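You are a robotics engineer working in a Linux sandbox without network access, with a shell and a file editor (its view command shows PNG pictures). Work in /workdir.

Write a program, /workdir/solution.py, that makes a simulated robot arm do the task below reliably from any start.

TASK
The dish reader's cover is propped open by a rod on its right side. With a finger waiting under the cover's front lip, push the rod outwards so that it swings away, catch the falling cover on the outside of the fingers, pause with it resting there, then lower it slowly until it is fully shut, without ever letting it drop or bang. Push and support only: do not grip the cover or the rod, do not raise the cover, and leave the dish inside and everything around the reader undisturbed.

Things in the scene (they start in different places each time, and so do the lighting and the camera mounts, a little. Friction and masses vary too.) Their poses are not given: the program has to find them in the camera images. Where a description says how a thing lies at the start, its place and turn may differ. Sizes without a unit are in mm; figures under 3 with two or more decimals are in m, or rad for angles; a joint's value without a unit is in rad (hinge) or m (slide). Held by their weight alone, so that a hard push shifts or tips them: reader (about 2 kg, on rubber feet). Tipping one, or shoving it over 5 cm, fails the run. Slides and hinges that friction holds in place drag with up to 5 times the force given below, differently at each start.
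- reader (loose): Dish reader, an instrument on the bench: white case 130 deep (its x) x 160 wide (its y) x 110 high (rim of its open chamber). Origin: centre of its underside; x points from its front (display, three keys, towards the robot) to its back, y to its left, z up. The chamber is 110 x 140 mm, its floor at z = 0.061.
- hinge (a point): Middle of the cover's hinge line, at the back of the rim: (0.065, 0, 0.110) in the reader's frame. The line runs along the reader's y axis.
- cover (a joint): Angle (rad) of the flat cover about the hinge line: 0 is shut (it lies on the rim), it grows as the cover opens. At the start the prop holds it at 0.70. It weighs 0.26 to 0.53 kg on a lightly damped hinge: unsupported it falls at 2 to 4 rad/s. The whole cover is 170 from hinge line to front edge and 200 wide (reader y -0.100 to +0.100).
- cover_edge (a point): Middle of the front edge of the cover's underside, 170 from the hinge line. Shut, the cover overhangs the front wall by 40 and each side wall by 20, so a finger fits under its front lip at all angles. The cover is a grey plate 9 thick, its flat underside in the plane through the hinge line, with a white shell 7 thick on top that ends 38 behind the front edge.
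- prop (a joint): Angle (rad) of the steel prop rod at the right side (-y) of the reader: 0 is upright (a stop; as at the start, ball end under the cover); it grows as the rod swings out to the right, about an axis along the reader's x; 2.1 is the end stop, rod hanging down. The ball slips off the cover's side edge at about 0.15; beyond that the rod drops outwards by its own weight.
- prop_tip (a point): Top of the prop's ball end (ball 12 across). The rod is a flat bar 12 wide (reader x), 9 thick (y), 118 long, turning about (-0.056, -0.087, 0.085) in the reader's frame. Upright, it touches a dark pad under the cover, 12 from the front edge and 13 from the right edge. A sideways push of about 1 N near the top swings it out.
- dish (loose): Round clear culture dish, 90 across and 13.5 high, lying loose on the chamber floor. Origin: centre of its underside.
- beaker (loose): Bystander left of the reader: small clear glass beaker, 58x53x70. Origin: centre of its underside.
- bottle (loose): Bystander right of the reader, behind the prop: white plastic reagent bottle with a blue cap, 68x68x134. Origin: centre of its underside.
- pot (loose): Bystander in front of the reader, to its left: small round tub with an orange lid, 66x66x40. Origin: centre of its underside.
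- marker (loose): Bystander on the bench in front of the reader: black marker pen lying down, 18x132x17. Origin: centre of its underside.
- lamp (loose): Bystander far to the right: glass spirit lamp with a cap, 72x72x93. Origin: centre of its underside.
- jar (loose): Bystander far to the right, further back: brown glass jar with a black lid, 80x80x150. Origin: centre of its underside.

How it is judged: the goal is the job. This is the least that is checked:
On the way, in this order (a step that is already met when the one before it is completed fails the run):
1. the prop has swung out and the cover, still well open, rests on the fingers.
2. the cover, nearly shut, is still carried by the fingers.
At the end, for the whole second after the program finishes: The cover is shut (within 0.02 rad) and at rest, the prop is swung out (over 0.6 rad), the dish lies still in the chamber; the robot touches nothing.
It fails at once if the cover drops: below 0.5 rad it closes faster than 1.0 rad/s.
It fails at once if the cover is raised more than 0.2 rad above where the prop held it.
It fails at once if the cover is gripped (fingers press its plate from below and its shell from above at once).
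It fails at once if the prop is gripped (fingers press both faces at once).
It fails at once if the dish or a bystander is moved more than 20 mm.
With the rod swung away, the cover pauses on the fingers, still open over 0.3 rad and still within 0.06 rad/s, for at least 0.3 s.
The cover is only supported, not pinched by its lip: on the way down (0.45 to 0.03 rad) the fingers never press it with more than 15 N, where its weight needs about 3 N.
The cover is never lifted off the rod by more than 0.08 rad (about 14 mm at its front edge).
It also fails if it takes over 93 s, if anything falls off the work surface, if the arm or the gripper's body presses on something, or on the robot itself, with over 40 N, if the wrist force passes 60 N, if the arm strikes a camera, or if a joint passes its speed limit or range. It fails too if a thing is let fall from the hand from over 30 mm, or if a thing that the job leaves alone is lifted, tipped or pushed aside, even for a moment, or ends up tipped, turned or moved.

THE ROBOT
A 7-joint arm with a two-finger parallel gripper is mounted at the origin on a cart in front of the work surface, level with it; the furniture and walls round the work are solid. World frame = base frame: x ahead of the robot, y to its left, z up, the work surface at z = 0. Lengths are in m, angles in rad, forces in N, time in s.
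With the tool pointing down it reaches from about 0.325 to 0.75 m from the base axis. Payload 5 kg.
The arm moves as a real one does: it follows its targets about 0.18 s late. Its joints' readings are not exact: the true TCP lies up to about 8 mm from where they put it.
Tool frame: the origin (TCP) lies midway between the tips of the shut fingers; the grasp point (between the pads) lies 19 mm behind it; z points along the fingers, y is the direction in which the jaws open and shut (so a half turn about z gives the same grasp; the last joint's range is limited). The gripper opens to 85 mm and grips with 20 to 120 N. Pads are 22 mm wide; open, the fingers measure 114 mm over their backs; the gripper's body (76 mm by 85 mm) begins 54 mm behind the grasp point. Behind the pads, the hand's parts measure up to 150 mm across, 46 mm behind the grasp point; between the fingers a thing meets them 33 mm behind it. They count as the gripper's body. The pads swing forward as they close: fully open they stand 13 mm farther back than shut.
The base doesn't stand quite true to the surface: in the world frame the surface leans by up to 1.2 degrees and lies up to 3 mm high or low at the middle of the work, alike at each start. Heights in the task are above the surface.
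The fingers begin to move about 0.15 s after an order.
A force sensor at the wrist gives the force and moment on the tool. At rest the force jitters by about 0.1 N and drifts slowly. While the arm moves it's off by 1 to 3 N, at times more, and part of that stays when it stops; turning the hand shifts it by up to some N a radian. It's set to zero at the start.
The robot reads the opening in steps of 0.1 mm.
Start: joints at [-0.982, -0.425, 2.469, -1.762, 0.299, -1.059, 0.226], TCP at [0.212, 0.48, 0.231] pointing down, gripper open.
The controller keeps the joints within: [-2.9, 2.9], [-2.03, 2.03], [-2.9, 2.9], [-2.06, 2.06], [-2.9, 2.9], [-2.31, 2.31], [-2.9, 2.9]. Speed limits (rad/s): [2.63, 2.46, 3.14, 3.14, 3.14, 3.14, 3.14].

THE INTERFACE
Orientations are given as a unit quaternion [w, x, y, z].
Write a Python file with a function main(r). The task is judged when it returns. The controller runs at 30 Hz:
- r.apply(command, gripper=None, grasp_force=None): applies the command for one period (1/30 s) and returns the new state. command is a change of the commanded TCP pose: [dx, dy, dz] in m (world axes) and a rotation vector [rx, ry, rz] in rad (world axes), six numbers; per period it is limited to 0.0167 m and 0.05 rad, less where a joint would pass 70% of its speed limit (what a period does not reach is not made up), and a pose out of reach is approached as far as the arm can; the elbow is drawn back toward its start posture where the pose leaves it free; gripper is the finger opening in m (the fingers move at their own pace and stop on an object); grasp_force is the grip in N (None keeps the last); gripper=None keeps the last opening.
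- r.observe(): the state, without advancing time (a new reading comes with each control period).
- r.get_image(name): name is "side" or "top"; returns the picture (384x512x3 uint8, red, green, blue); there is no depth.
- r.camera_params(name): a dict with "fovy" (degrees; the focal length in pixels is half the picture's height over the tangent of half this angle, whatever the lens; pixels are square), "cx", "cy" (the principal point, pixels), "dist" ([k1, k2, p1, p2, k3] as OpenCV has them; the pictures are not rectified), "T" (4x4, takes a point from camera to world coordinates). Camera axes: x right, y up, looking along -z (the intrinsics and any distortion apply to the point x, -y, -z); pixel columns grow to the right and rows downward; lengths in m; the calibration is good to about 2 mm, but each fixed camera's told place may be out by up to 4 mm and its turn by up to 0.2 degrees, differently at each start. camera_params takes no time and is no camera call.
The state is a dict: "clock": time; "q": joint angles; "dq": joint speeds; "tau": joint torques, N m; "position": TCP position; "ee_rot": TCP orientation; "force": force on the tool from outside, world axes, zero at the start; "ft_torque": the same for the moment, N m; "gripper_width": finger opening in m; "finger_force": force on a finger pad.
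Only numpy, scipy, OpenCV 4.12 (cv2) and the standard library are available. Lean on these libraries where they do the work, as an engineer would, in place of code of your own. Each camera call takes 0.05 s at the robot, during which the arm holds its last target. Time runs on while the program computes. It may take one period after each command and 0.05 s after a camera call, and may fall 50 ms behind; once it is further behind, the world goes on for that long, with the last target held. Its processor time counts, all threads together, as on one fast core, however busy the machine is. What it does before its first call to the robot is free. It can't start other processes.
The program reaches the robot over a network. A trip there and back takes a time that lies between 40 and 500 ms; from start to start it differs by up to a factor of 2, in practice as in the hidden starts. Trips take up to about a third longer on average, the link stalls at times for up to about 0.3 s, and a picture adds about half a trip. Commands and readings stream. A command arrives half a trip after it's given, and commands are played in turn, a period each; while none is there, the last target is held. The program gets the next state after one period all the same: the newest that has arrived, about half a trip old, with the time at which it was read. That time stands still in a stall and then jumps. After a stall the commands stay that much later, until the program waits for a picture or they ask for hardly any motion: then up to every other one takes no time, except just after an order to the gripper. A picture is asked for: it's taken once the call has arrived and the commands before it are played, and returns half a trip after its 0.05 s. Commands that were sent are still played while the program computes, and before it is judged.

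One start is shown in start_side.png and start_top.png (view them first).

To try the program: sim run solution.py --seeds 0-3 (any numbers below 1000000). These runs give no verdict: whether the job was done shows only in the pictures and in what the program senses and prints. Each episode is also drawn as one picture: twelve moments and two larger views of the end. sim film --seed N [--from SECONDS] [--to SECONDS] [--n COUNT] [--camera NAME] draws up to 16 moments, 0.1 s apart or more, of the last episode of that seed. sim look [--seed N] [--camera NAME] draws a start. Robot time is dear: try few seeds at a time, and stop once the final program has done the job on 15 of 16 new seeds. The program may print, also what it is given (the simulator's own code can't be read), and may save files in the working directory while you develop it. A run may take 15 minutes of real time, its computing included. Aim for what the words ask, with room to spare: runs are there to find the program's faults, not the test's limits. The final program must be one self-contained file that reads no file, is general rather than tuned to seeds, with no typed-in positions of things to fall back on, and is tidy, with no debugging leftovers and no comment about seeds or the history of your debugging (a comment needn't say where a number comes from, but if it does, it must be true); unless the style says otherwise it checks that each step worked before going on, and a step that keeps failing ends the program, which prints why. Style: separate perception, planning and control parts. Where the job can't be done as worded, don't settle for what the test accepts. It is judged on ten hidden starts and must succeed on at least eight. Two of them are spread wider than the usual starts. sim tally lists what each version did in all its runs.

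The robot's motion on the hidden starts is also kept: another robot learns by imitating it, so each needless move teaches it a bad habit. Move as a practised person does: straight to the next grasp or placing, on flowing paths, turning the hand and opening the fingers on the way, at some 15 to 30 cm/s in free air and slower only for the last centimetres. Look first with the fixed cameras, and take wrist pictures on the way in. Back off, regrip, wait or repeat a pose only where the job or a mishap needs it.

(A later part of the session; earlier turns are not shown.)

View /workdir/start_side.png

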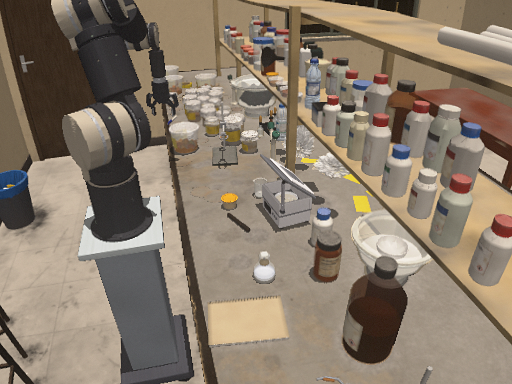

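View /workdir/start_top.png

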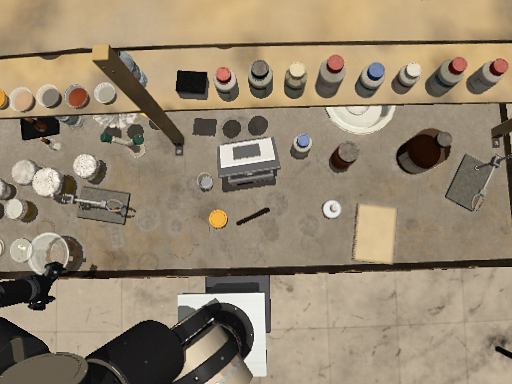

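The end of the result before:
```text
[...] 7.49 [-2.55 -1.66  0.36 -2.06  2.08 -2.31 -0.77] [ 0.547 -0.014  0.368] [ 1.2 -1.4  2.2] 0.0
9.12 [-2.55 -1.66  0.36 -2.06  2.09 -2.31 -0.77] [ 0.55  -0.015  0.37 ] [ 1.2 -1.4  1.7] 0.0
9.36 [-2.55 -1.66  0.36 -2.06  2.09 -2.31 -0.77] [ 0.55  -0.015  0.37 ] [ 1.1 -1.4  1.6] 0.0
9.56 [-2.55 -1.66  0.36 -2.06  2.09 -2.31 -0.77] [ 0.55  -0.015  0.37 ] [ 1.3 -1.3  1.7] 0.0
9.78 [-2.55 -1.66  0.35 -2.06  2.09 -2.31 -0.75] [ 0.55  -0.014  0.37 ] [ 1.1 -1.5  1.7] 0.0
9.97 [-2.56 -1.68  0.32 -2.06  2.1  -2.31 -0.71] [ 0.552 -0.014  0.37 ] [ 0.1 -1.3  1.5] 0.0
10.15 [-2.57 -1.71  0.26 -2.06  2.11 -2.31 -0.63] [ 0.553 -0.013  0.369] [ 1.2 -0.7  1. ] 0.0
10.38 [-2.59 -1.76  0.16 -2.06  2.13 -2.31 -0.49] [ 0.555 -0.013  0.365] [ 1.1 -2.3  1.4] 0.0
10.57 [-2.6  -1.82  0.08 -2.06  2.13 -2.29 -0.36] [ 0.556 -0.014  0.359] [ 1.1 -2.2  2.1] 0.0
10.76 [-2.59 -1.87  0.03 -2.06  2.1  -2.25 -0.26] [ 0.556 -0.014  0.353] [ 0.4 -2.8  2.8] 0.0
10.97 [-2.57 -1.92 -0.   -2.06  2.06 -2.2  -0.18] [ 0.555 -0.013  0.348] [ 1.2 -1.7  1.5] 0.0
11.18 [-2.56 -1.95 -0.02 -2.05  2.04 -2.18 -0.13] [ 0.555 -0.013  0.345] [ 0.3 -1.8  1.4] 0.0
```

```bash
cd /workdir; cat > kin.py <<'E'
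import numpy as np,pickle
from scipy.spatial.transform import Rotation as R
np.set_printoptions(suppress=True,linewidth=200,precision=3)
AX=np.array([[0,0,1],[0,1,0],[0,0,1],[0,-1,0],[0,0,1],[0,-1,0],[0,0,1.]])
OFF=np.array([[0,0,.3626],[0,.1105,0],[0,0,.4212],[0,-.0956,0],[0,0,.3402],[0,-.0692,0],[0,0,.373]])
Q0=np.array([-0.98239,-0.42488,2.46955,-1.7627,0.29895,-1.0587,0.2258]);LIM=np.array([2.9,2.03,2.9,2.06,2.9,2.31,2.9])
import cv2
def rv(v): return cv2.Rodrigues(np.asarray(v,float))[0]
def lg(M): return R.from_matrix(M).as_rotvec()
def fk(q):
    M=np.eye(3);p=np.zeros(3);P=[];A=[]
    for i in range(7):
        P.append(p);A.append(M@AX[i]);M=M@rv(AX[i]*q[i]);p=p+M@OFF[i]
    P=np.array(P);A=np.array(A)
    return p,M@np.diag([-1,-1,1.]),np.vstack([np.cross(A,p-P).T,A.T]),P
def ori(yaw,pitch,roll=0): return (R.from_euler('z',yaw)*R.from_euler('y',-(np.pi/2-pitch))*R.from_euler('x',np.pi)*R.from_euler('z',roll)).as_matrix()
def step(q,p,M,k=.1,it=2):
    for _ in range(it):
        a,B,J,_=fk(q);e=np.r_[p-a,lg(M@B.T)]
        Ji=J.T@np.linalg.inv(J@J.T+1e-5*np.eye(6))
        q=q+Ji@e+(np.eye(7)-Ji@J)@(Q0-q)*k/it
    return q
if __name__=='__main__':
    L,I=pickle.load(open('data/ex1.pkl','rb'))
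    for s in L[0:60:3]:
        q=s['q'];a,B,J,_=fk(q);n=np.linalg.svd(J)[2][-1];n*=np.sign(n[0]);print(round(s['clock'],2),a-s['position'],n,round(n@(Q0-q),3),round(n@s['dq'],3))
    p0,M0,_,_=fk(Q0)
    for pit in(20,30,40,50):
      for yaw in(-80,-70,-60,-50,20,30,40,50,60):
        M=ori(np.radians(yaw),np.radians(pit));q=Q0.copy();o=[]
        p1=np.array([.53,-.115,.2]);p2=np.array([.5,-.1,.1])
        w0=p0-.373*M0[:,2];w1=p1-.373*M[:,2];dr=lg(M@M0.T)
        for u in np.linspace(0,1,60):
            Mu=rv(dr*u)@M0;az=np.arctan2(w0[1],w0[0])*(1-u)+u*np.arctan2(w1[1],w1[0]);rr=np.hypot(*w0[:2])*(1-u)+u*np.hypot(*w1[:2])
            w=np.array([rr*np.cos(az),rr*np.sin(az),w0[2]*(1-u)+u*w1[2]]);q=step(q,w+.373*Mu[:,2],Mu,.2)
        qa=q
        for u in np.linspace(0,1,20): q=step(q,p1+(p2-p1)*u,M,.5)
        print(pit,yaw,qa.round(2),q.round(2),'m %.2f %.2f'%((LIM-abs(qa)).min(),(LIM-abs(q)).min()),'elb',fk(q)[3][3].round(2))
E
python3 kin.py
```

```text
0.0 [-0. -0. -0.] [ 0.336 -0.243 -0.66   0.012  0.416 -0.029 -0.467] 0.0 0.0
0.0 [-0. -0. -0.] [ 0.336 -0.243 -0.66   0.012  0.416 -0.029 -0.467] 0.0 0.0
0.0 [-0. -0. -0.] [ 0.336 -0.243 -0.66   0.012  0.416 -0.029 -0.467] 0.0 0.0
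0.11 [-0. -0. -0.] [ 0.336 -0.243 -0.66   0.012  0.416 -0.029 -0.467] 0.0 0.001
0.21 [-0. -0. -0.] [ 0.336 -0.243 -0.66   0.012  0.416 -0.029 -0.467] 0.0 -0.0
0.27 [-0. -0. -0.] [ 0.336 -0.243 -0.66   0.012  0.416 -0.029 -0.467] -0.0 -0.0
0.38 [-0. -0. -0.] [ 0.336 -0.243 -0.66   0.012  0.416 -0.029 -0.467] 0.0 -0.007
0.49 [-0. -0. -0.] [ 0.335 -0.245 -0.66   0.013  0.416 -0.028 -0.468] 0.001 -0.002
0.61 [-0. -0. -0.] [ 0.333 -0.248 -0.657  0.016  0.414 -0.026 -0.472] 0.001 0.01
0.69 [-0. -0. -0.] [ 0.332 -0.252 -0.656  0.018  0.412 -0.023 -0.475] 0.001 -0.005
0.81 [-0. -0. -0.] [ 0.329 -0.259 -0.653  0.024  0.409 -0.017 -0.481] 0.003 -0.004
0.88 [-0. -0. -0.] [ 0.324 -0.266 -0.649  0.029  0.407 -0.011 -0.487] 0.005 -0.003
0.97 [-0. -0. -0.] [ 0.314 -0.278 -0.641  0.037  0.406 -0.002 -0.497] 0.009 -0.001
1.12 [-0. -0. -0.] [ 0.252 -0.329 -0.594  0.064  0.429  0.025 -0.536] 0.042 0.29
1.22 [-0. -0. -0.] [ 0.015 -0.442 -0.374  0.112  0.532  0.035 -0.607] 0.185 0.968
1.29 [-0. -0. -0.] [ 0.244  0.484  0.073 -0.126 -0.58  -0.014  0.59 ] -0.361 -1.164
1.38 [-0.  0. -0.] [ 0.341  0.471 -0.046 -0.12  -0.575  0.037  0.559] -0.334 -1.772
1.5 [-0.  0. -0.] [ 0.336  0.463 -0.003 -0.12  -0.569  0.122  0.565] -0.066 -2.296
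1.57 [-0.  0. -0.] [ 0.331  0.463  0.037 -0.119 -0.557  0.181  0.563] 0.139 -2.404
1.69 [-0.  0. -0.] [ 0.335  0.468  0.093 -0.113 -0.526  0.273  0.544] 0.455 -2.459
20 -80 [-1.64 -1.8   1.96 -1.93  0.59 -0.83  1.63] [-1.54 -1.94  2.15 -1.91  0.72 -0.81  1.75] m 0.13 0.09 elb [0.1  0.4  0.21]
20 -70 [-1.55 -1.84  2.   -2.1   0.77 -0.6   1.43] [-1.42 -2.    2.22 -2.07  0.91 -0.59  1.57] m -0.04 -0.01 elb [0.05 0.4  0.19]
20 -60 [-1.48 -1.83  2.08 -2.26  1.02 -0.35  1.18] [-1.33 -2.01  2.33 -2.22  1.17 -0.36  1.33] m -0.20 -0.16 elb [0.02 0.4  0.18]
20 -50 [-1.46 -1.67  2.25 -2.41  1.32  0.01  0.85] [-1.33 -1.88  2.51 -2.34  1.51 -0.01  1.  ] m -0.35 -0.28 elb [0.01 0.42 0.23]
20 20 [-3.17 -0.72  3.43 -2.74 -0.08  1.5  -0.23] [-3.4  -1.05  3.66 -2.65 -0.12  1.61 -0.54] m -0.68 -0.76 elb [ 0.33 -0.2   0.57]
20 30 [-3.28 -0.74  3.17 -2.58 -0.6   1.36 -0.13] [-3.45 -1.03  3.4  -2.54 -0.54  1.43 -0.43] m -0.52 -0.55 elb [ 0.31 -0.21  0.58]
20 40 [-3.35 -0.8   3.01 -2.4  -1.01  1.33  0.01] [-3.48 -1.04  3.2  -2.38 -0.92  1.34 -0.27] m -0.45 -0.58 elb [ 0.31 -0.22  0.58]
20 50 [-4.02 -0.86  3.78 -1.61  1.11 -0.82 -2.19] [-3.42 -1.13  2.85 -1.81  1.82 -1.42 -2.86] m -1.12 -0.52 elb [ 0.34 -0.21  0.54]
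20 60 [-3.57 -0.9   3.09 -1.53  1.41 -1.3  -2.4 ] [-3.56 -1.1   3.06 -1.58  1.5  -1.29 -2.65] m -0.67 -0.66 elb [ 0.3  -0.25  0.56]
30 -80 [-1.69 -1.61  1.94 -1.95  0.6  -0.8   1.52] [-1.6  -1.77  2.12 -1.98  0.77 -0.73  1.61] m 0.11 0.08 elb [0.12 0.41 0.28]
30 -70 [-1.61 -1.62  1.96 -2.12  0.76 -0.58  1.31] [-1.51 -1.79  2.18 -2.13  0.95 -0.52  1.39] m -0.06 -0.07 elb [0.09 0.42 0.27]
30 -60 [-1.55 -1.57  2.02 -2.27  0.95 -0.34  1.06] [-1.46 -1.74  2.28 -2.27  1.19 -0.27  1.13] m -0.21 -0.21 elb [0.07 0.42 0.29]
30 -50 [-1.54 -1.4   2.16 -2.42  1.16 -0.02  0.77] [-1.5  -1.53  2.5  -2.4   1.43  0.13  0.84] m -0.36 -0.34 elb [0.08 0.43 0.38]
30 20 [-2.93 -0.52  3.19 -2.76 -0.07  1.19 -0.04] [-3.2  -0.86  3.6  -2.72  0.09  1.43 -0.36] m -0.70 -0.70 elb [ 0.31 -0.13  0.64]
30 30 [-3.09 -0.57  3.01 -2.61 -0.6   1.12  0.04] [-3.27 -0.86  3.33 -2.61 -0.39  1.27 -0.29] m -0.55 -0.55 elb [ 0.3  -0.15  0.64]
30 40 [-4.23 -0.76  4.21 -1.8   0.66 -0.37 -1.63] [-4.36 -1.04  4.39 -1.99 -0.04 -0.11 -1.18] m -1.33 -1.49 elb [ 0.02 -0.38  0.58]
30 50 [-3.45 -0.69  3.03 -1.77  1.48 -1.04 -2.35] [-3.31 -1.    2.78 -1.89  1.78 -1.27 -2.76] m -0.55 -0.41 elb [ 0.33 -0.17  0.59]
30 60 [-3.41 -0.78  2.95 -1.61  1.37 -1.22 -2.3 ] [-3.46 -0.96  3.01 -1.68  1.46 -1.15 -2.57] m -0.51 -0.56 elb [ 0.29 -0.21  0.6 ]
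40 -80 [-1.74 -1.42  1.92 -1.96  0.61 -0.79  1.43] [-1.68 -1.58  2.1  -2.02  0.81 -0.68  1.46] m 0.10 0.04 elb [0.15 0.41 0.36]
40 -70 [-1.67 -1.4   1.93 -2.11  0.72 -0.59  1.22] [-1.61 -1.56  2.15 -2.16  0.96 -0.48  1.24] m -0.05 -0.10 elb [0.13 0.42 0.37]
40 -60 [-1.63 -1.34  1.97 -2.25  0.85 -0.38  0.98] [-1.58 -1.48  2.24 -2.29  1.15 -0.23  0.97] m -0.19 -0.23 elb [0.12 0.42 0.4 ]
40 -50 [-1.6  -1.19  2.06 -2.38  0.98 -0.13  0.73] [-1.62 -1.27  2.45 -2.42  1.29  0.12  0.74] m -0.32 -0.36 elb [0.13 0.4  0.49]
40 20 [-2.68 -0.32  2.89 -2.72 -0.21  0.77  0.13] [-2.96 -0.69  3.41 -2.74  0.15  1.15 -0.17] m -0.66 -0.68 elb [ 0.28 -0.06  0.69]
40 30 [-4.04 -0.52  4.17 -2.01  0.38 -0.1  -1.  ] [-3.07 -0.7   3.2  -2.64 -0.33  1.04 -0.13] m -1.27 -0.58 elb [ 0.28 -0.09  0.68]
40 40 [-3.32 -0.48  3.05 -1.94  1.46 -0.71 -2.12] [-3.01 -0.95  2.49 -2.14  1.98 -1.26 -2.7 ] m -0.42 -0.11 elb [ 0.36 -0.06  0.61]
40 50 [-3.24 -0.58  2.87 -1.82  1.37 -0.95 -2.16] [-3.22 -0.83  2.79 -1.94  1.68 -1.03 -2.58] m -0.34 -0.32 elb [ 0.3  -0.13  0.65]
40 60 [-3.28 -0.66  2.89 -1.66  1.24 -1.1  -2.14] [-3.36 -0.82  3.02 -1.75  1.36 -0.97 -2.41] m -0.38 -0.46 elb [ 0.28 -0.18  0.65]
50 -80 [-1.81 -1.24  1.92 -1.95  0.6  -0.81  1.34] [-1.76 -1.39  2.09 -2.04  0.83 -0.65  1.33] m 0.11 0.02 elb [0.19 0.39 0.44]
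50 -70 [-1.75 -1.2   1.92 -2.08  0.67 -0.64  1.14] [-1.72 -1.35  2.13 -2.16  0.93 -0.47  1.11] m -0.02 -0.10 elb [0.17 0.39 0.46]
50 -60 [-1.7  -1.12  1.94 -2.2   0.74 -0.46  0.93] [-1.7  -1.25  2.21 -2.28  1.05 -0.26  0.87] m -0.14 -0.22 elb [0.16 0.38 0.49]
50 -50 [-1.67 -1.    1.97 -2.31  0.79 -0.27  0.72] [-1.72 -1.09  2.35 -2.4   1.13 -0.    0.66] m -0.25 -0.34 elb [0.16 0.35 0.56]
50 20 [-3.19 -0.2   3.48 -2.26  0.39  0.01 -0.49] [-2.73 -0.54  3.14 -2.7   0.05  0.79  0.01] m -0.58 -0.64 elb [ 0.24 -0.02  0.72]
50 30 [-3.06 -0.29  3.04 -2.07  1.17 -0.39 -1.55] [-2.73 -0.89  2.28 -2.27  2.03 -1.11 -2.47] m -0.16 -0.21 elb [0.35 0.03 0.63]
50 40 [-3.02 -0.38  2.85 -1.97  1.2  -0.65 -1.77] [-2.99 -0.68  2.69 -2.1   1.75 -0.79 -2.42] m -0.12 -0.09 elb [ 0.28 -0.07  0.69]
50 50 [-3.07 -0.47  2.83 -1.84  1.14 -0.83 -1.86] [-3.23 -0.64  3.04 -1.92  1.36 -0.67 -2.2 ] m -0.17 -0.33 elb [ 0.24 -0.13  0.7 ]
50 60 [-3.12 -0.56  2.84 -1.7   1.06 -0.99 -1.93] [-3.27 -0.69  3.07 -1.8   1.16 -0.78 -2.15] m -0.22 -0.37 elb [ 0.25 -0.14  0.69]
```

```bash
cd /workdir; cat > feas.py <<'E'
from kin import *
# full self-motion enumeration, vectorised: sweep q7 -> wrist point; then sweep solutions
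def Rz(a): c,s=np.cos(a),np.sin(a);o=np.ones_like(a);z=0*o;return np.stack([np.stack([c,-s,z],-1),np.stack([s,c,z],-1),np.stack([z,z,o],-1)],-2)
def Ry(a): c,s=np.cos(a),np.sin(a);o=np.ones_like(a);z=0*o;return np.stack([np.stack([c,z,s],-1),np.stack([z,o,z],-1),np.stack([-s,z,c],-1)],-2)
rng=np.random.default_rng(0)
out=[]
for it in range(60):
    q=rng.uniform(-1,1,(400000,7))*(LIM-.04); q[:,3]=-rng.uniform(1.2,2.02,len(q)); q[:,1]=-abs(q[:,1]);q[:,0]=0
    M=np.eye(3)[None];p=np.zeros((len(q),3))
    for i in range(7):
        if i==3:E=p.copy()
        M=M@(Rz(q[:,i]) if i%2==0 else Ry(q[:,i]*AX[i,1]));p=p+M@OFF[i]
    r=np.hypot(p[:,0],p[:,1]);k=(r>.42)&(r<.6)&(p[:,2]>.08)&(p[:,2]<.22)
    q,p,z,E,r=q[k],p[k],M[k][:,:,2],E[k],r[k]
    az=np.arctan2(p[:,1],p[:,0]);rel=(np.arctan2(z[:,1],z[:,0])-az+np.pi)%(2*np.pi)-np.pi
    q[:,0]=(-.2-az+np.pi)%(2*np.pi)-np.pi
    out.append(np.c_[q,r,p[:,2],np.degrees(rel),np.degrees(-np.arcsin(z[:,2])),E[:,2]])
D=np.vstack(out);np.save('data/D.npy',D);print(len(D))
for rr,zz in((.55,.2),(.51,.1),(.49,.2),(.45,.1)):
  print('r,z',rr,zz,' max elbow z (cm), by yaw rel. to radial');ys=range(-90,91,10);print('    ',''.join('%4d'%y for y in ys))
  for pit in range(0,81,10):
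    k=(abs(D[:,7]-rr)<.01)&(abs(D[:,8]-zz)<.02)&(abs(D[:,10]-pit)<4)&(abs(D[:,0])<2.87);d=D[k]
    print('%4d'%pit,''.join('%4d'%(100*d[abs(d[:,9]-y)<4,11].max()) if (abs(d[:,9]-y)<4).any() else '   .' for y in ys))
E
time python3 feas.py
```

```text
348271
r,z 0.55 0.2  max elbow z (cm), by yaw rel. to radial
      -90 -80 -70 -60 -50 -40 -30 -20 -10   0  10  20  30  40  50  60  70  80  90
   0   42  53  56  57  57  55  53   .   .   .   .  34  53  57  57  54  54  49  49
  10   54  57  61  62  63  62   .   .   .   .   .   .  54  61  62  60  61  59  51
  20   57  62  64  64  65  68   .   .   .   .   .   .  63  69  67  66  61  61  54
  30   61  66  68  69  70  71  64   .   .   .   .  60  70  72  71  70  68  62  64
  40   66  67  70  71  71  74  73  71  70  73  71  75  75  76  74  72  72  68  66
  50   67  72  72  74  74  76  76  73  74  76  76  75  73  76  76  73  73  70  69
  60   72  73  73  74  75  75  76  74  75  76  75  75  75  76  75  75  74  72  70
  70   72  73  74  75  75  72  75  76  75  74  75  76  76  77  76  76  73  71  71
  80   71  74  74  74  73  76  75  75  75  74  76  76  75  76  72  74  74  72  70
r,z 0.51 0.1  max elbow z (cm), by yaw rel. to radial
      -90 -80 -70 -60 -50 -40 -30 -20 -10   0  10  20  30  40  50  60  70  80  90
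   0   44  46  46  47  48  45  44   .   .   .  25  33  41  45  48  46  47  47  40
  10   48  48  53  53  54  52  48   .   .   .   .  29  47  52  56  52  52  51  43
  20   56  54  59  56  61  58   .   .   .   .   .   .  46  60  61  60  59  55  54
  30   59  62  63  62  61  63   .   .   .   .   .   .  46  63  65  63  64  62  57
  40   62  64  66  66  66  68  53   .   .   .   .   .  61  68  69  69  68  65  64
  50   66  68  69  68  55  72  64  66  58  42  56  68  71  71  73  72  70  69  65
  60   67  69  69  60  71  62  68  71  72  72  71  73  72  69  65  73  71  69  69
  70   68  72  65  72  72  67  70  69  70  73  72  71  72  69  71  72  71  71  70
  80   65  70  69  69  70  68  70  67  68  69  54  72  72  69  71  73  71  72  70
r,z 0.49 0.2  max elbow z (cm), by yaw rel. to radial
      -90 -80 -70 -60 -50 -40 -30 -20 -10   0  10  20  30  40  50  60  70  80  90
   0   52  53  56  55  57  53   .   .   .   .   .   .  45  56  58  58  55  53  49
  10   55  60  62  62  63  61   .   .   .   .   .   .  43  61  63  60  60  59  55
  20   61  63  66  67  68  62   .   .   .   .   .   .  48  66  69  66  66  64  63
  30   66  68  68  71  72   .   .   .   .   .   .   .  58  72  72  72  70  66  64
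  40   68  71  71  71  75  73  67   .   .   .   .   .  68  72  75  75  72  71  68
  50   71  73  74  74  75  75  72  74  75  70  76  74  73  73  76  76  73  73  71
  60   74  73  74  76  76  76  73  76  75  77  76  76  73  75  76  76  77  74  74
  70   75  75  77  73  72  77  71  74  75  76  76  75  76  76  76  76  77  76  74
  80   75  76  76  67  70  73  73  74  75  74  75  76  76  76  75  77  77  75  76
r,z 0.45 0.1  max elbow z (cm), by yaw rel. to radial
      -90 -80 -70 -60 -50 -40 -30 -20 -10   0  10  20  30  40  50  60  70  80  90
   0   45  49  48  48  46  43  41   .   .   .   .  29  38  45  48  48  48  48  39
  10   51  53  53  51  51  49   .   .   .   .   .   .  36  51  53  53  54  52  48
  20   56  60  58  58  59  53   .   .   .   .   .   .  36  54  59  59  58  57  56
  30   61  63  63  64  64   .   .   .   .   .   .   .   .  56  63  65  63  62  60
  40   65  66  64  68  66   .   .   .   .   .   .   .   .  59  68  70  70  67  64
  50   68  69  69  70  57  61  51   .   .   .   .   .  58  65  64  71  72  70  69
  60   71  70  71  59  74  64  53  71  67  65  65  57  69  70  68  65  72  72  72
  70   73  65  61  52  74  60  70  70  73  71  73  73  72  72  70  67  74  72  73
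  80   71  68  66  65  68  47  71  70  72  59  72  70  69  71  71  71  72  71  67

real	0m23.243s
user	0m23.114s
sys	0m0.684s
```

```bash
cd /workdir; cat > f2.py <<'E'
from kin import *
from scipy.optimize import least_squares
rng=np.random.default_rng(0)
def manifold(p,M):
    S=[]
    for _ in range(250):
        q=rng.uniform(-1,1,7)*LIM;q[1]=-abs(q[1]);q[3]=-abs(q[3])
        for _ in range(30):
            a,B,J,_=fk(q);e=np.r_[p-a,lg(M@B.T)]
            if abs(e).max()<1e-5:break
            d=J.T@np.linalg.solve(J@J.T+1e-4*np.eye(6),e);q=q+d/max(1,abs(d).max()/.5)
        q=(q+np.pi)%(2*np.pi)-np.pi
        if abs(e).max()<1e-4 and (abs(q)<LIM)[:6].all() and q[1]<0 and q[3]<0 and q[2]>0:S.append(q)
    return S
for yaw,pit in((-55,25),(-45,40),(-30,50),(35,25),(30,45),(0,55)):
    print('==',yaw,pit)
    S=manifold(np.array([.53,-.115,.2]),ori(np.radians(yaw),np.radians(pit)));S.sort(key=lambda q:(q[5]>0,q[2]));last=np.zeros(7)
    for q in S:
        if abs(q-last).max()>.3: print(q.round(2),fk(q)[3][3].round(2),'d %.2f'%np.linalg.norm(q-Q0));last=q
L,I=pickle.load(open('data/ex1.pkl','rb'))
for s in L[26:60]:
    q=s['q'];a,B,J,_=fk(q);n=np.linalg.svd(J)[2][-1];n*=np.sign(n[1]);print(round(s['clock'],2),q,round(n@(Q0-q),3),round(n@s['dq'],3),a)
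E
time python3 f2.py
```

```text
== -55 25
== -45 40
== -30 50
== 35 25
== 30 45
== 0 55
0.66 [-0.958 -0.402  2.444 -1.796  0.283 -1.045  0.251] -0.001 -0.001 [0.217 0.472 0.233]
0.69 [-0.952 -0.395  2.438 -1.804  0.279 -1.042  0.257] -0.001 0.005 [0.218 0.47  0.233]
0.75 [-0.938 -0.382  2.425 -1.819  0.271 -1.035  0.27 ] -0.002 0.008 [0.219 0.467 0.234]
0.78 [-0.929 -0.374  2.417 -1.829  0.265 -1.031  0.278] -0.002 0.004 [0.221 0.465 0.235]
0.81 [-0.922 -0.367  2.409 -1.838  0.26  -1.028  0.285] -0.003 0.004 [0.222 0.463 0.236]
0.84 [-0.911 -0.357  2.398 -1.85   0.253 -1.024  0.296] -0.003 0.002 [0.223 0.46  0.237]
0.88 [-0.898 -0.346  2.386 -1.863  0.245 -1.019  0.307] -0.004 0.003 [0.225 0.457 0.237]
0.88 [-0.895 -0.343  2.383 -1.866  0.242 -1.018  0.31 ] -0.005 0.003 [0.226 0.456 0.238]
0.92 [-0.881 -0.331  2.369 -1.88   0.233 -1.013  0.323] -0.006 0.002 [0.228 0.453 0.239]
0.95 [-0.865 -0.318  2.353 -1.894  0.222 -1.008  0.337] -0.008 0.002 [0.23  0.449 0.24 ]
0.97 [-0.857 -0.311  2.345 -1.902  0.216 -1.006  0.344] -0.009 0.001 [0.231 0.447 0.24 ]
1.0 [-0.838 -0.297  2.326 -1.918  0.204 -1.001  0.36 ] -0.013 -0.006 [0.233 0.443 0.241]
1.03 [-0.816 -0.281  2.305 -1.934  0.189 -0.997  0.377] -0.017 -0.022 [0.236 0.439 0.242]
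1.12 [-0.747 -0.236  2.231 -1.978  0.149 -0.986  0.42 ] -0.042 -0.29 [0.243 0.428 0.246]
1.14 [-0.721 -0.221  2.201 -1.991  0.139 -0.983  0.428] -0.058 -0.488 [0.244 0.425 0.247]
1.18 [-0.682 -0.205  2.153 -2.007  0.131 -0.979  0.431] -0.096 -0.754 [0.246 0.421 0.248]
1.22 [-0.633 -0.192  2.083 -2.023  0.135 -0.973  0.421] -0.185 -0.968 [0.247 0.417 0.249]
1.25 [-0.597 -0.19   2.025 -2.033  0.15  -0.968  0.403] -0.276 -1.038 [0.247 0.413 0.249]
1.28 [-0.567 -0.198  1.968 -2.04   0.173 -0.963  0.377] -0.349 -1.129 [0.247 0.409 0.25 ]
1.29 [-0.56  -0.202  1.955 -2.041  0.179 -0.962  0.369] -0.361 -1.164 [0.247 0.408 0.25 ]
1.32 [-0.539 -0.222  1.903 -2.046  0.21  -0.959  0.337] -0.383 -1.356 [0.247 0.404 0.25 ]
1.36 [-0.527 -0.251  1.857 -2.05   0.246 -0.957  0.3  ] -0.367 -1.594 [0.249 0.399 0.251]
1.38 [-0.522 -0.277  1.826 -2.052  0.274 -0.956  0.27 ] -0.334 -1.772 [0.251 0.394 0.251]
1.42 [-0.522 -0.316  1.788 -2.055  0.315 -0.957  0.229] -0.272 -1.976 [0.254 0.389 0.253]
1.47 [-0.532 -0.381  1.737 -2.057  0.379 -0.96   0.164] -0.153 -2.199 [0.26  0.379 0.255]
1.5 [-0.544 -0.426  1.705 -2.058  0.423 -0.966  0.119] -0.066 -2.296 [0.264 0.373 0.257]
1.52 [-0.555 -0.459  1.683 -2.059  0.456 -0.971  0.085] 0.002 -2.345 [0.267 0.368 0.258]
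1.54 [-0.563 -0.482  1.668 -2.059  0.479 -0.976  0.063] 0.048 -2.369 [0.269 0.364 0.259]
1.57 [-0.581 -0.526  1.639 -2.06   0.524 -0.986  0.017] 0.139 -2.404 [0.273 0.357 0.261]
1.65 [-0.63  -0.621  1.575 -2.061  0.624 -1.018 -0.085] 0.343 -2.445 [0.282 0.342 0.266]
1.68 [-0.655 -0.661  1.548 -2.062  0.668 -1.036 -0.13 ] 0.433 -2.457 [0.286 0.336 0.267]
1.69 [-0.661 -0.671  1.541 -2.062  0.678 -1.04  -0.141] 0.455 -2.459 [0.287 0.334 0.268]
1.72 [-0.681 -0.701  1.52  -2.062  0.71  -1.056 -0.175] 0.521 -2.467 [0.289 0.329 0.269]
1.75 [-0.709 -0.741  1.492 -2.062  0.752 -1.078 -0.218] 0.609 -2.476 [0.293 0.323 0.271]

real	0m3.036s
user	0m3.560s
sys	0m0.068s
```

```bash
cd /workdir; cat > f3.py <<'E'
from kin import *
D=np.load('data/D.npy')
for yaw,pit in((-45,25),(-30,50),(45,25),(40,45),(0,55)):
    k=(abs(D[:,7]-.54)<.015)&(abs(D[:,8]-.19)<.02)&(abs(D[:,10]-pit)<4)&(abs(D[:,9]-yaw)<4)&(abs(D[:,0])<2.87);d=D[k];d=d[np.argsort(d[:,2])]
    print(yaw,pit,len(d));print(d[::max(1,len(d)//22)][:,[0,1,2,3,4,5,11]].round(2))
E
python3 f3.py; sed -i 's/ and q\[2\]>0//; /^L,I/,$d' f2.py; python3 f2.py
```

```text
-45 25 17
[[-2.47 -0.64 -2.83 -1.93  2.02  1.5   0.7 ]
 [-2.45 -0.67 -2.81 -1.98  2.    1.47  0.69]
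 [-2.54 -0.76 -2.7  -1.9   1.92  1.66  0.67]
 [-2.48 -0.75 -2.69 -2.01  1.92  1.64  0.67]
 [-2.54 -0.75 -2.65 -1.98  1.92  1.63  0.67]
 [-2.62 -0.78 -2.65 -1.83  1.91  1.65  0.66]
 [-2.62 -0.75 -2.64 -1.89  1.88  1.61  0.67]
 [-2.62 -0.67 -2.64 -1.94  1.9   1.57  0.69]
 [-2.62 -0.74 -2.56 -1.99  1.87  1.62  0.67]
 [-2.68 -0.73 -2.56 -1.94  1.83  1.59  0.68]
 [-2.67 -0.71 -2.56 -1.88  1.94  1.65  0.68]
 [-2.62 -0.71 -2.55 -1.99  1.88  1.67  0.68]
 [-2.75 -0.82 -2.4  -1.89  1.76  1.83  0.65]
 [-2.78 -0.82 -2.37 -1.83  1.84  1.83  0.65]
 [-2.83 -0.85 -2.36 -1.78  1.76  1.82  0.64]
 [-2.87 -0.75 -2.33 -1.86  1.77  1.74  0.67]
 [-2.85 -0.8  -2.31 -1.77  1.82  1.87  0.66]]
-30 50 15
[[-2.77 -0.36 -2.84 -1.98  2.11  0.98  0.76]
 [ 2.87 -0.56 -1.99 -1.83  1.88  1.38  0.72]
 [ 2.78 -0.66 -1.95 -1.76  1.82  1.34  0.7 ]
 [ 2.82 -0.63 -1.95 -1.81  1.77  1.38  0.7 ]
 [ 2.72 -0.66 -1.81 -1.76  1.83  1.47  0.7 ]
 [ 2.77 -0.73 -1.79 -1.83  1.7   1.55  0.68]
 [ 2.69 -0.76 -1.68 -1.73  1.75  1.63  0.67]
 [ 2.62 -0.77 -1.63 -1.78  1.69  1.58  0.67]
 [ 2.63 -1.08 -1.36 -1.74  1.45  1.98  0.56]
 [ 2.56 -1.13 -1.3  -1.76  1.42  1.95  0.54]
 [ 2.56 -1.15 -1.3  -1.8   1.38  1.95  0.54]
 [ 2.63 -1.19 -1.3  -1.73  1.31  2.06  0.52]
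 [ 2.59 -1.13 -1.25 -1.74  1.38  2.05  0.54]
 [ 2.55 -1.25 -1.15 -1.78  1.3   2.1   0.5 ]
 [ 2.59 -1.27 -1.11 -1.74  1.27  2.19  0.49]]
45 25 97
[[ 2.51 -0.78 -2.86 -1.94  1.83 -0.83  0.66]
 [ 2.42 -0.67 -2.7  -1.94  1.68 -0.66  0.69]
 [ 2.27 -0.76 -2.49 -1.94  1.81 -0.48  0.67]
 [ 2.15 -0.79 -2.29 -1.88  1.6  -0.33  0.66]
 [ 2.12 -0.78 -2.2  -1.8   1.12 -0.37  0.66]
 [ 2.03 -0.83 -2.13 -1.88  1.45 -0.26  0.65]
 [ 2.05 -0.79 -2.11 -1.87  1.27 -0.23  0.66]
 [ 2.01 -0.82 -1.98 -1.91  0.97 -0.08  0.65]
 [ 1.78 -1.2  -1.95 -1.97 -2.81  0.11  0.51]
 [ 1.91 -0.92 -1.92 -1.87  1.04 -0.16  0.62]
 [ 1.8  -1.22 -1.91 -2.01 -2.09  0.1   0.51]
 [ 1.75 -1.26 -1.88 -1.98 -2.75  0.06  0.49]
 [ 1.88 -0.91 -1.85 -1.94  0.52 -0.13  0.62]
 [ 1.83 -0.94 -1.83 -1.93  0.84 -0.11  0.61]
 [ 1.76 -1.24 -1.79 -1.77  2.79  0.33  0.5 ]
 [ 1.71 -1.27 -1.77 -1.8   2.76  0.34  0.49]
 [ 1.66 -1.36 -1.69 -1.82  2.44  0.34  0.45]
 [ 1.71 -1.49 -1.6  -1.66  2.37  0.59  0.4 ]
 [ 1.66 -1.51 -1.52 -1.75  2.16  0.56  0.39]
 [ 1.67 -1.7  -1.41 -1.63  2.18  0.76  0.31]
 [ 1.65 -1.6  -1.32 -1.78  1.89  0.78  0.35]
 [ 1.61 -1.74 -1.26 -1.75  1.97  0.8   0.29]
 [ 1.7  -1.81 -1.17 -1.68  1.83  0.98  0.26]
 [ 1.65 -1.84 -1.1  -1.78  1.75  1.04  0.25]
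 [ 1.7  -1.98 -0.98 -1.77  1.63  1.16  0.19]]
40 45 67
[[ 2.86 -0.33 -2.79 -2.    1.01 -0.27  0.76]
 [ 2.77 -0.35 -2.71 -2.01  1.19 -0.2   0.76]
 [ 2.62 -0.45 -2.58 -1.96  1.2  -0.2   0.74]
 [ 2.64 -0.37 -2.55 -2.01  0.83 -0.24  0.76]
 [ 2.54 -0.47 -2.42 -2.01  1.   -0.06  0.74]
 [ 2.48 -0.5  -2.37 -1.96  0.71 -0.16  0.73]
 [ 2.41 -0.47 -2.28 -2.    0.67 -0.1   0.74]
 [ 2.07 -0.73 -2.17 -1.98 -2.7   0.18  0.68]
 [ 2.09 -0.71 -2.11 -1.87  2.84  0.23  0.68]
 [ 2.01 -0.86 -1.97 -1.81  2.5   0.3   0.64]
 [ 2.02 -0.83 -1.92 -1.76  2.47  0.46  0.65]
 [ 1.98 -0.88 -1.85 -1.67  2.56  0.59  0.63]
 [ 1.92 -0.9  -1.8  -1.82  2.25  0.45  0.63]
 [ 1.97 -0.77 -1.66 -2.01 -1.02 -0.47  0.66]
 [ 1.9  -1.11 -1.63 -1.64  2.21  0.73  0.55]
 [ 1.78 -1.21 -1.49 -1.72  2.13  0.76  0.51]
 [ 1.85 -1.11 -1.44 -1.73  2.03  0.89  0.55]
 [ 1.86 -1.25 -1.38 -1.63  2.01  0.98  0.49]
 [ 1.8  -1.38 -1.25 -1.78  1.77  1.02  0.44]
 [ 1.87 -1.51 -1.04 -1.74  1.67  1.32  0.39]
 [ 1.94 -1.65 -0.86 -1.72  1.58  1.56  0.33]
 [ 1.95 -1.9  -0.71 -1.77  1.46  1.64  0.23]
 [ 2.14 -1.96 -0.45 -1.74  1.29  1.9   0.2 ]]
0 55 50
[[ 2.85 -0.3  -2.47 -2.    2.12  0.54  0.77]
 [ 2.83 -0.32 -2.42 -1.96  2.18  0.62  0.76]
 [ 2.78 -0.4  -2.41 -1.93  2.16  0.6   0.75]
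 [ 2.78 -0.33 -2.38 -1.99  2.    0.54  0.76]
 [ 2.81 -0.38 -2.34 -1.98  1.89  0.65  0.75]
 [ 2.66 -0.37 -2.18 -1.97  1.96  0.7   0.76]
 [ 2.62 -0.39 -2.15 -1.94  1.96  0.69  0.75]
 [ 2.49 -0.49 -2.04 -1.83  2.12  0.79  0.74]
 [ 2.51 -0.52 -2.03 -1.92  1.8   0.72  0.73]
 [ 2.44 -0.51 -1.94 -1.89  1.91  0.79  0.73]
 [ 2.47 -0.53 -1.94 -1.88  1.84  0.85  0.73]
 [ 2.4  -0.58 -1.84 -1.81  1.97  0.96  0.71]
 [ 2.26 -0.71 -1.66 -1.84  1.81  0.99  0.68]
 [ 2.22 -0.71 -1.59 -1.83  1.82  1.06  0.68]
 [ 2.25 -0.82 -1.57 -1.77  1.76  1.14  0.65]
 [ 2.21 -0.83 -1.48 -1.79  1.77  1.22  0.65]
 [ 2.18 -0.96 -1.37 -1.74  1.72  1.33  0.61]
 [ 2.21 -0.96 -1.35 -1.77  1.67  1.4   0.6 ]
 [ 2.22 -0.98 -1.31 -1.84  1.56  1.43  0.6 ]
 [ 2.15 -1.17 -1.13 -1.87  1.48  1.55  0.53]
 [ 2.23 -1.47 -0.95 -1.87  1.27  1.84  0.41]
 [ 2.27 -1.46 -0.92 -1.91  1.23  1.92  0.41]
 [ 2.27 -1.6  -0.79 -1.97  1.16  2.02  0.35]
 [ 2.4  -1.72 -0.65 -1.86  0.97  2.21  0.3 ]
 [ 2.35 -1.71 -0.64 -1.9   1.04  2.16  0.31]]
== -55 25
[-2.52 -0.67 -2.74 -1.98  1.93  1.55 -0.42] [0.28 0.06 0.69] d 6.28
[-2.81 -0.76 -2.37 -1.89  1.79  1.79 -0.48] [ 0.31 -0.01  0.67] d 6.14
== -45 40
[-2.85 -0.45 -2.53 -2.01  1.92  1.28 -0.77] [ 0.21 -0.05  0.74] d 6.14
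[ 2.89 -0.75 -1.82 -1.86  1.63  1.72 -0.92] [ 0.25 -0.18  0.67] d 6.66
[ 2.74 -0.99 -1.5  -1.83  1.42  1.99 -1.06] [ 0.28 -0.24  0.59] d 6.49
[ 2.68 -1.27 -1.19 -1.85  1.12  2.28 -1.28] [ 0.31 -0.28  0.49] d 6.45
== -30 50
[ 2.84 -0.45 -2.14 -1.92  1.89  1.06 -1.29] [ 0.14 -0.16  0.74] d 6.73
[ 2.62 -0.6  -1.83 -1.86  1.76  1.25 -1.35] [ 0.15 -0.22  0.71] d 6.44
[ 2.47 -0.84 -1.51 -1.83  1.6   1.52 -1.43] [ 0.17 -0.28  0.64] d 6.25
[ 2.43 -1.31 -1.03 -1.85  1.23  2.05 -1.67] [ 0.24 -0.35  0.47] d 6.23
== 35 25
[ 2.39 -0.69 -2.67 -1.89  1.66 -0.65 -2.52] [ 0.12 -0.26  0.69] d 6.89
[ 2.14 -0.76 -2.29 -1.83  1.32 -0.43 -2.27] [ 0.06 -0.3   0.67] d 6.34
[ 1.98 -0.83 -2.04 -1.83  0.93 -0.29 -1.93] [ 0.02 -0.33  0.65] d 5.91
[ 1.87 -0.89 -1.84 -1.9   0.43 -0.19 -1.47] [-0.01 -0.35  0.63] d 5.53
[ 1.83 -0.93 -1.77 -1.95  0.11 -0.15 -1.17] [-0.02 -0.35  0.62] d 5.38
[ 1.8  -0.96 -1.73 -2.   -0.2  -0.11 -0.88] [-0.03 -0.36  0.6 ] d 5.30
[ 1.78 -1.   -1.71 -2.06 -0.58 -0.08 -0.53] [-0.03 -0.37  0.59] d 5.28
[ 1.78 -1.14 -1.93 -1.98 -2.57  0.13  1.22] [-0.03 -0.4   0.54] d 6.18
[ 1.79 -1.11 -1.92 -2.04 -2.21  0.09  0.9 ] [-0.03 -0.39  0.55] d 5.96
[ 1.7  -1.35 -1.71 -1.74  2.61  0.42  2.19] [-0.06 -0.42  0.46] d 6.08
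[ 1.66 -1.49 -1.51 -1.69  2.3   0.62  2.41] [-0.07 -0.43  0.4 ] d 5.97
[ 1.66 -1.75 -1.21 -1.67  1.98  0.93  2.57] [-0.07 -0.42  0.29] d 5.88
[ 1.73 -2.   -0.91 -1.68  1.73  1.24  2.61] [-0.05 -0.4   0.19] d 5.85
== 30 45
[ 2.84 -0.35 -2.86 -2.    1.22 -0.33 -1.68] [ 0.11 -0.15  0.76] d 6.94
[ 2.64 -0.38 -2.58 -1.98  0.91 -0.24 -1.39] [ 0.08 -0.17  0.75] d 6.50
[ 2.51 -0.4  -2.39 -1.99  0.61 -0.18 -1.11] [ 0.07 -0.19  0.75] d 6.20
[ 2.39 -0.43 -2.23 -2.03  0.25 -0.13 -0.77] [ 0.05 -0.2   0.75] d 5.95
[ 1.82 -1.03 -1.45 -2.06 -1.27 -0.66  0.33] [-0.02 -0.38  0.58] d 5.12
[ 1.8  -1.33 -1.19 -2.05 -1.4  -1.02  0.32] [-0.02 -0.42  0.46] d 4.99
[ 2.15 -0.66 -2.24 -2.02 -2.54  0.14  1.68] [ 0.05 -0.28  0.7 ] d 6.61
[ 2.   -0.81 -2.01 -1.79  2.79  0.37  2.52] [ 0.03 -0.32  0.65] d 6.53
[ 1.89 -0.98 -1.73 -1.7   2.38  0.6   2.82] [ 0.   -0.37  0.6 ] d 6.33
[ 1.83 -1.2  -1.44 -1.66  2.07  0.88  2.96] [-0.01 -0.41  0.51] d 6.18
[ 1.85 -1.5  -1.1  -1.65  1.78  1.25  3.03] [ 0.01 -0.43  0.39] d 6.11
[ 2.01 -1.87 -0.64 -1.71  1.44  1.73  2.99] [ 0.07 -0.41  0.24] d 6.11
== 0 55
[ 2.87 -0.3  -2.7  -2.02  2.46  0.3  -2.43] [ 0.09 -0.14  0.77] d 7.44
[ 2.52 -0.42 -2.27 -1.89  2.25  0.49 -2.33] [ 0.08 -0.19  0.75] d 6.89
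[ 2.31 -0.56 -1.97 -1.82  2.09  0.67 -2.29] [ 0.07 -0.24  0.72] d 6.56
[ 2.08 -0.99 -1.38 -1.76  1.74  1.19 -2.3 ] [ 0.07 -0.36  0.6 ] d 6.16
[ 2.12 -1.41 -0.95 -1.78  1.43  1.71 -2.4 ] [ 0.12 -0.41  0.43] d 6.17
[ 2.34 -1.8  -0.49 -1.88  1.03  2.2  -2.65] [ 0.2  -0.37  0.27] d 6.41
```

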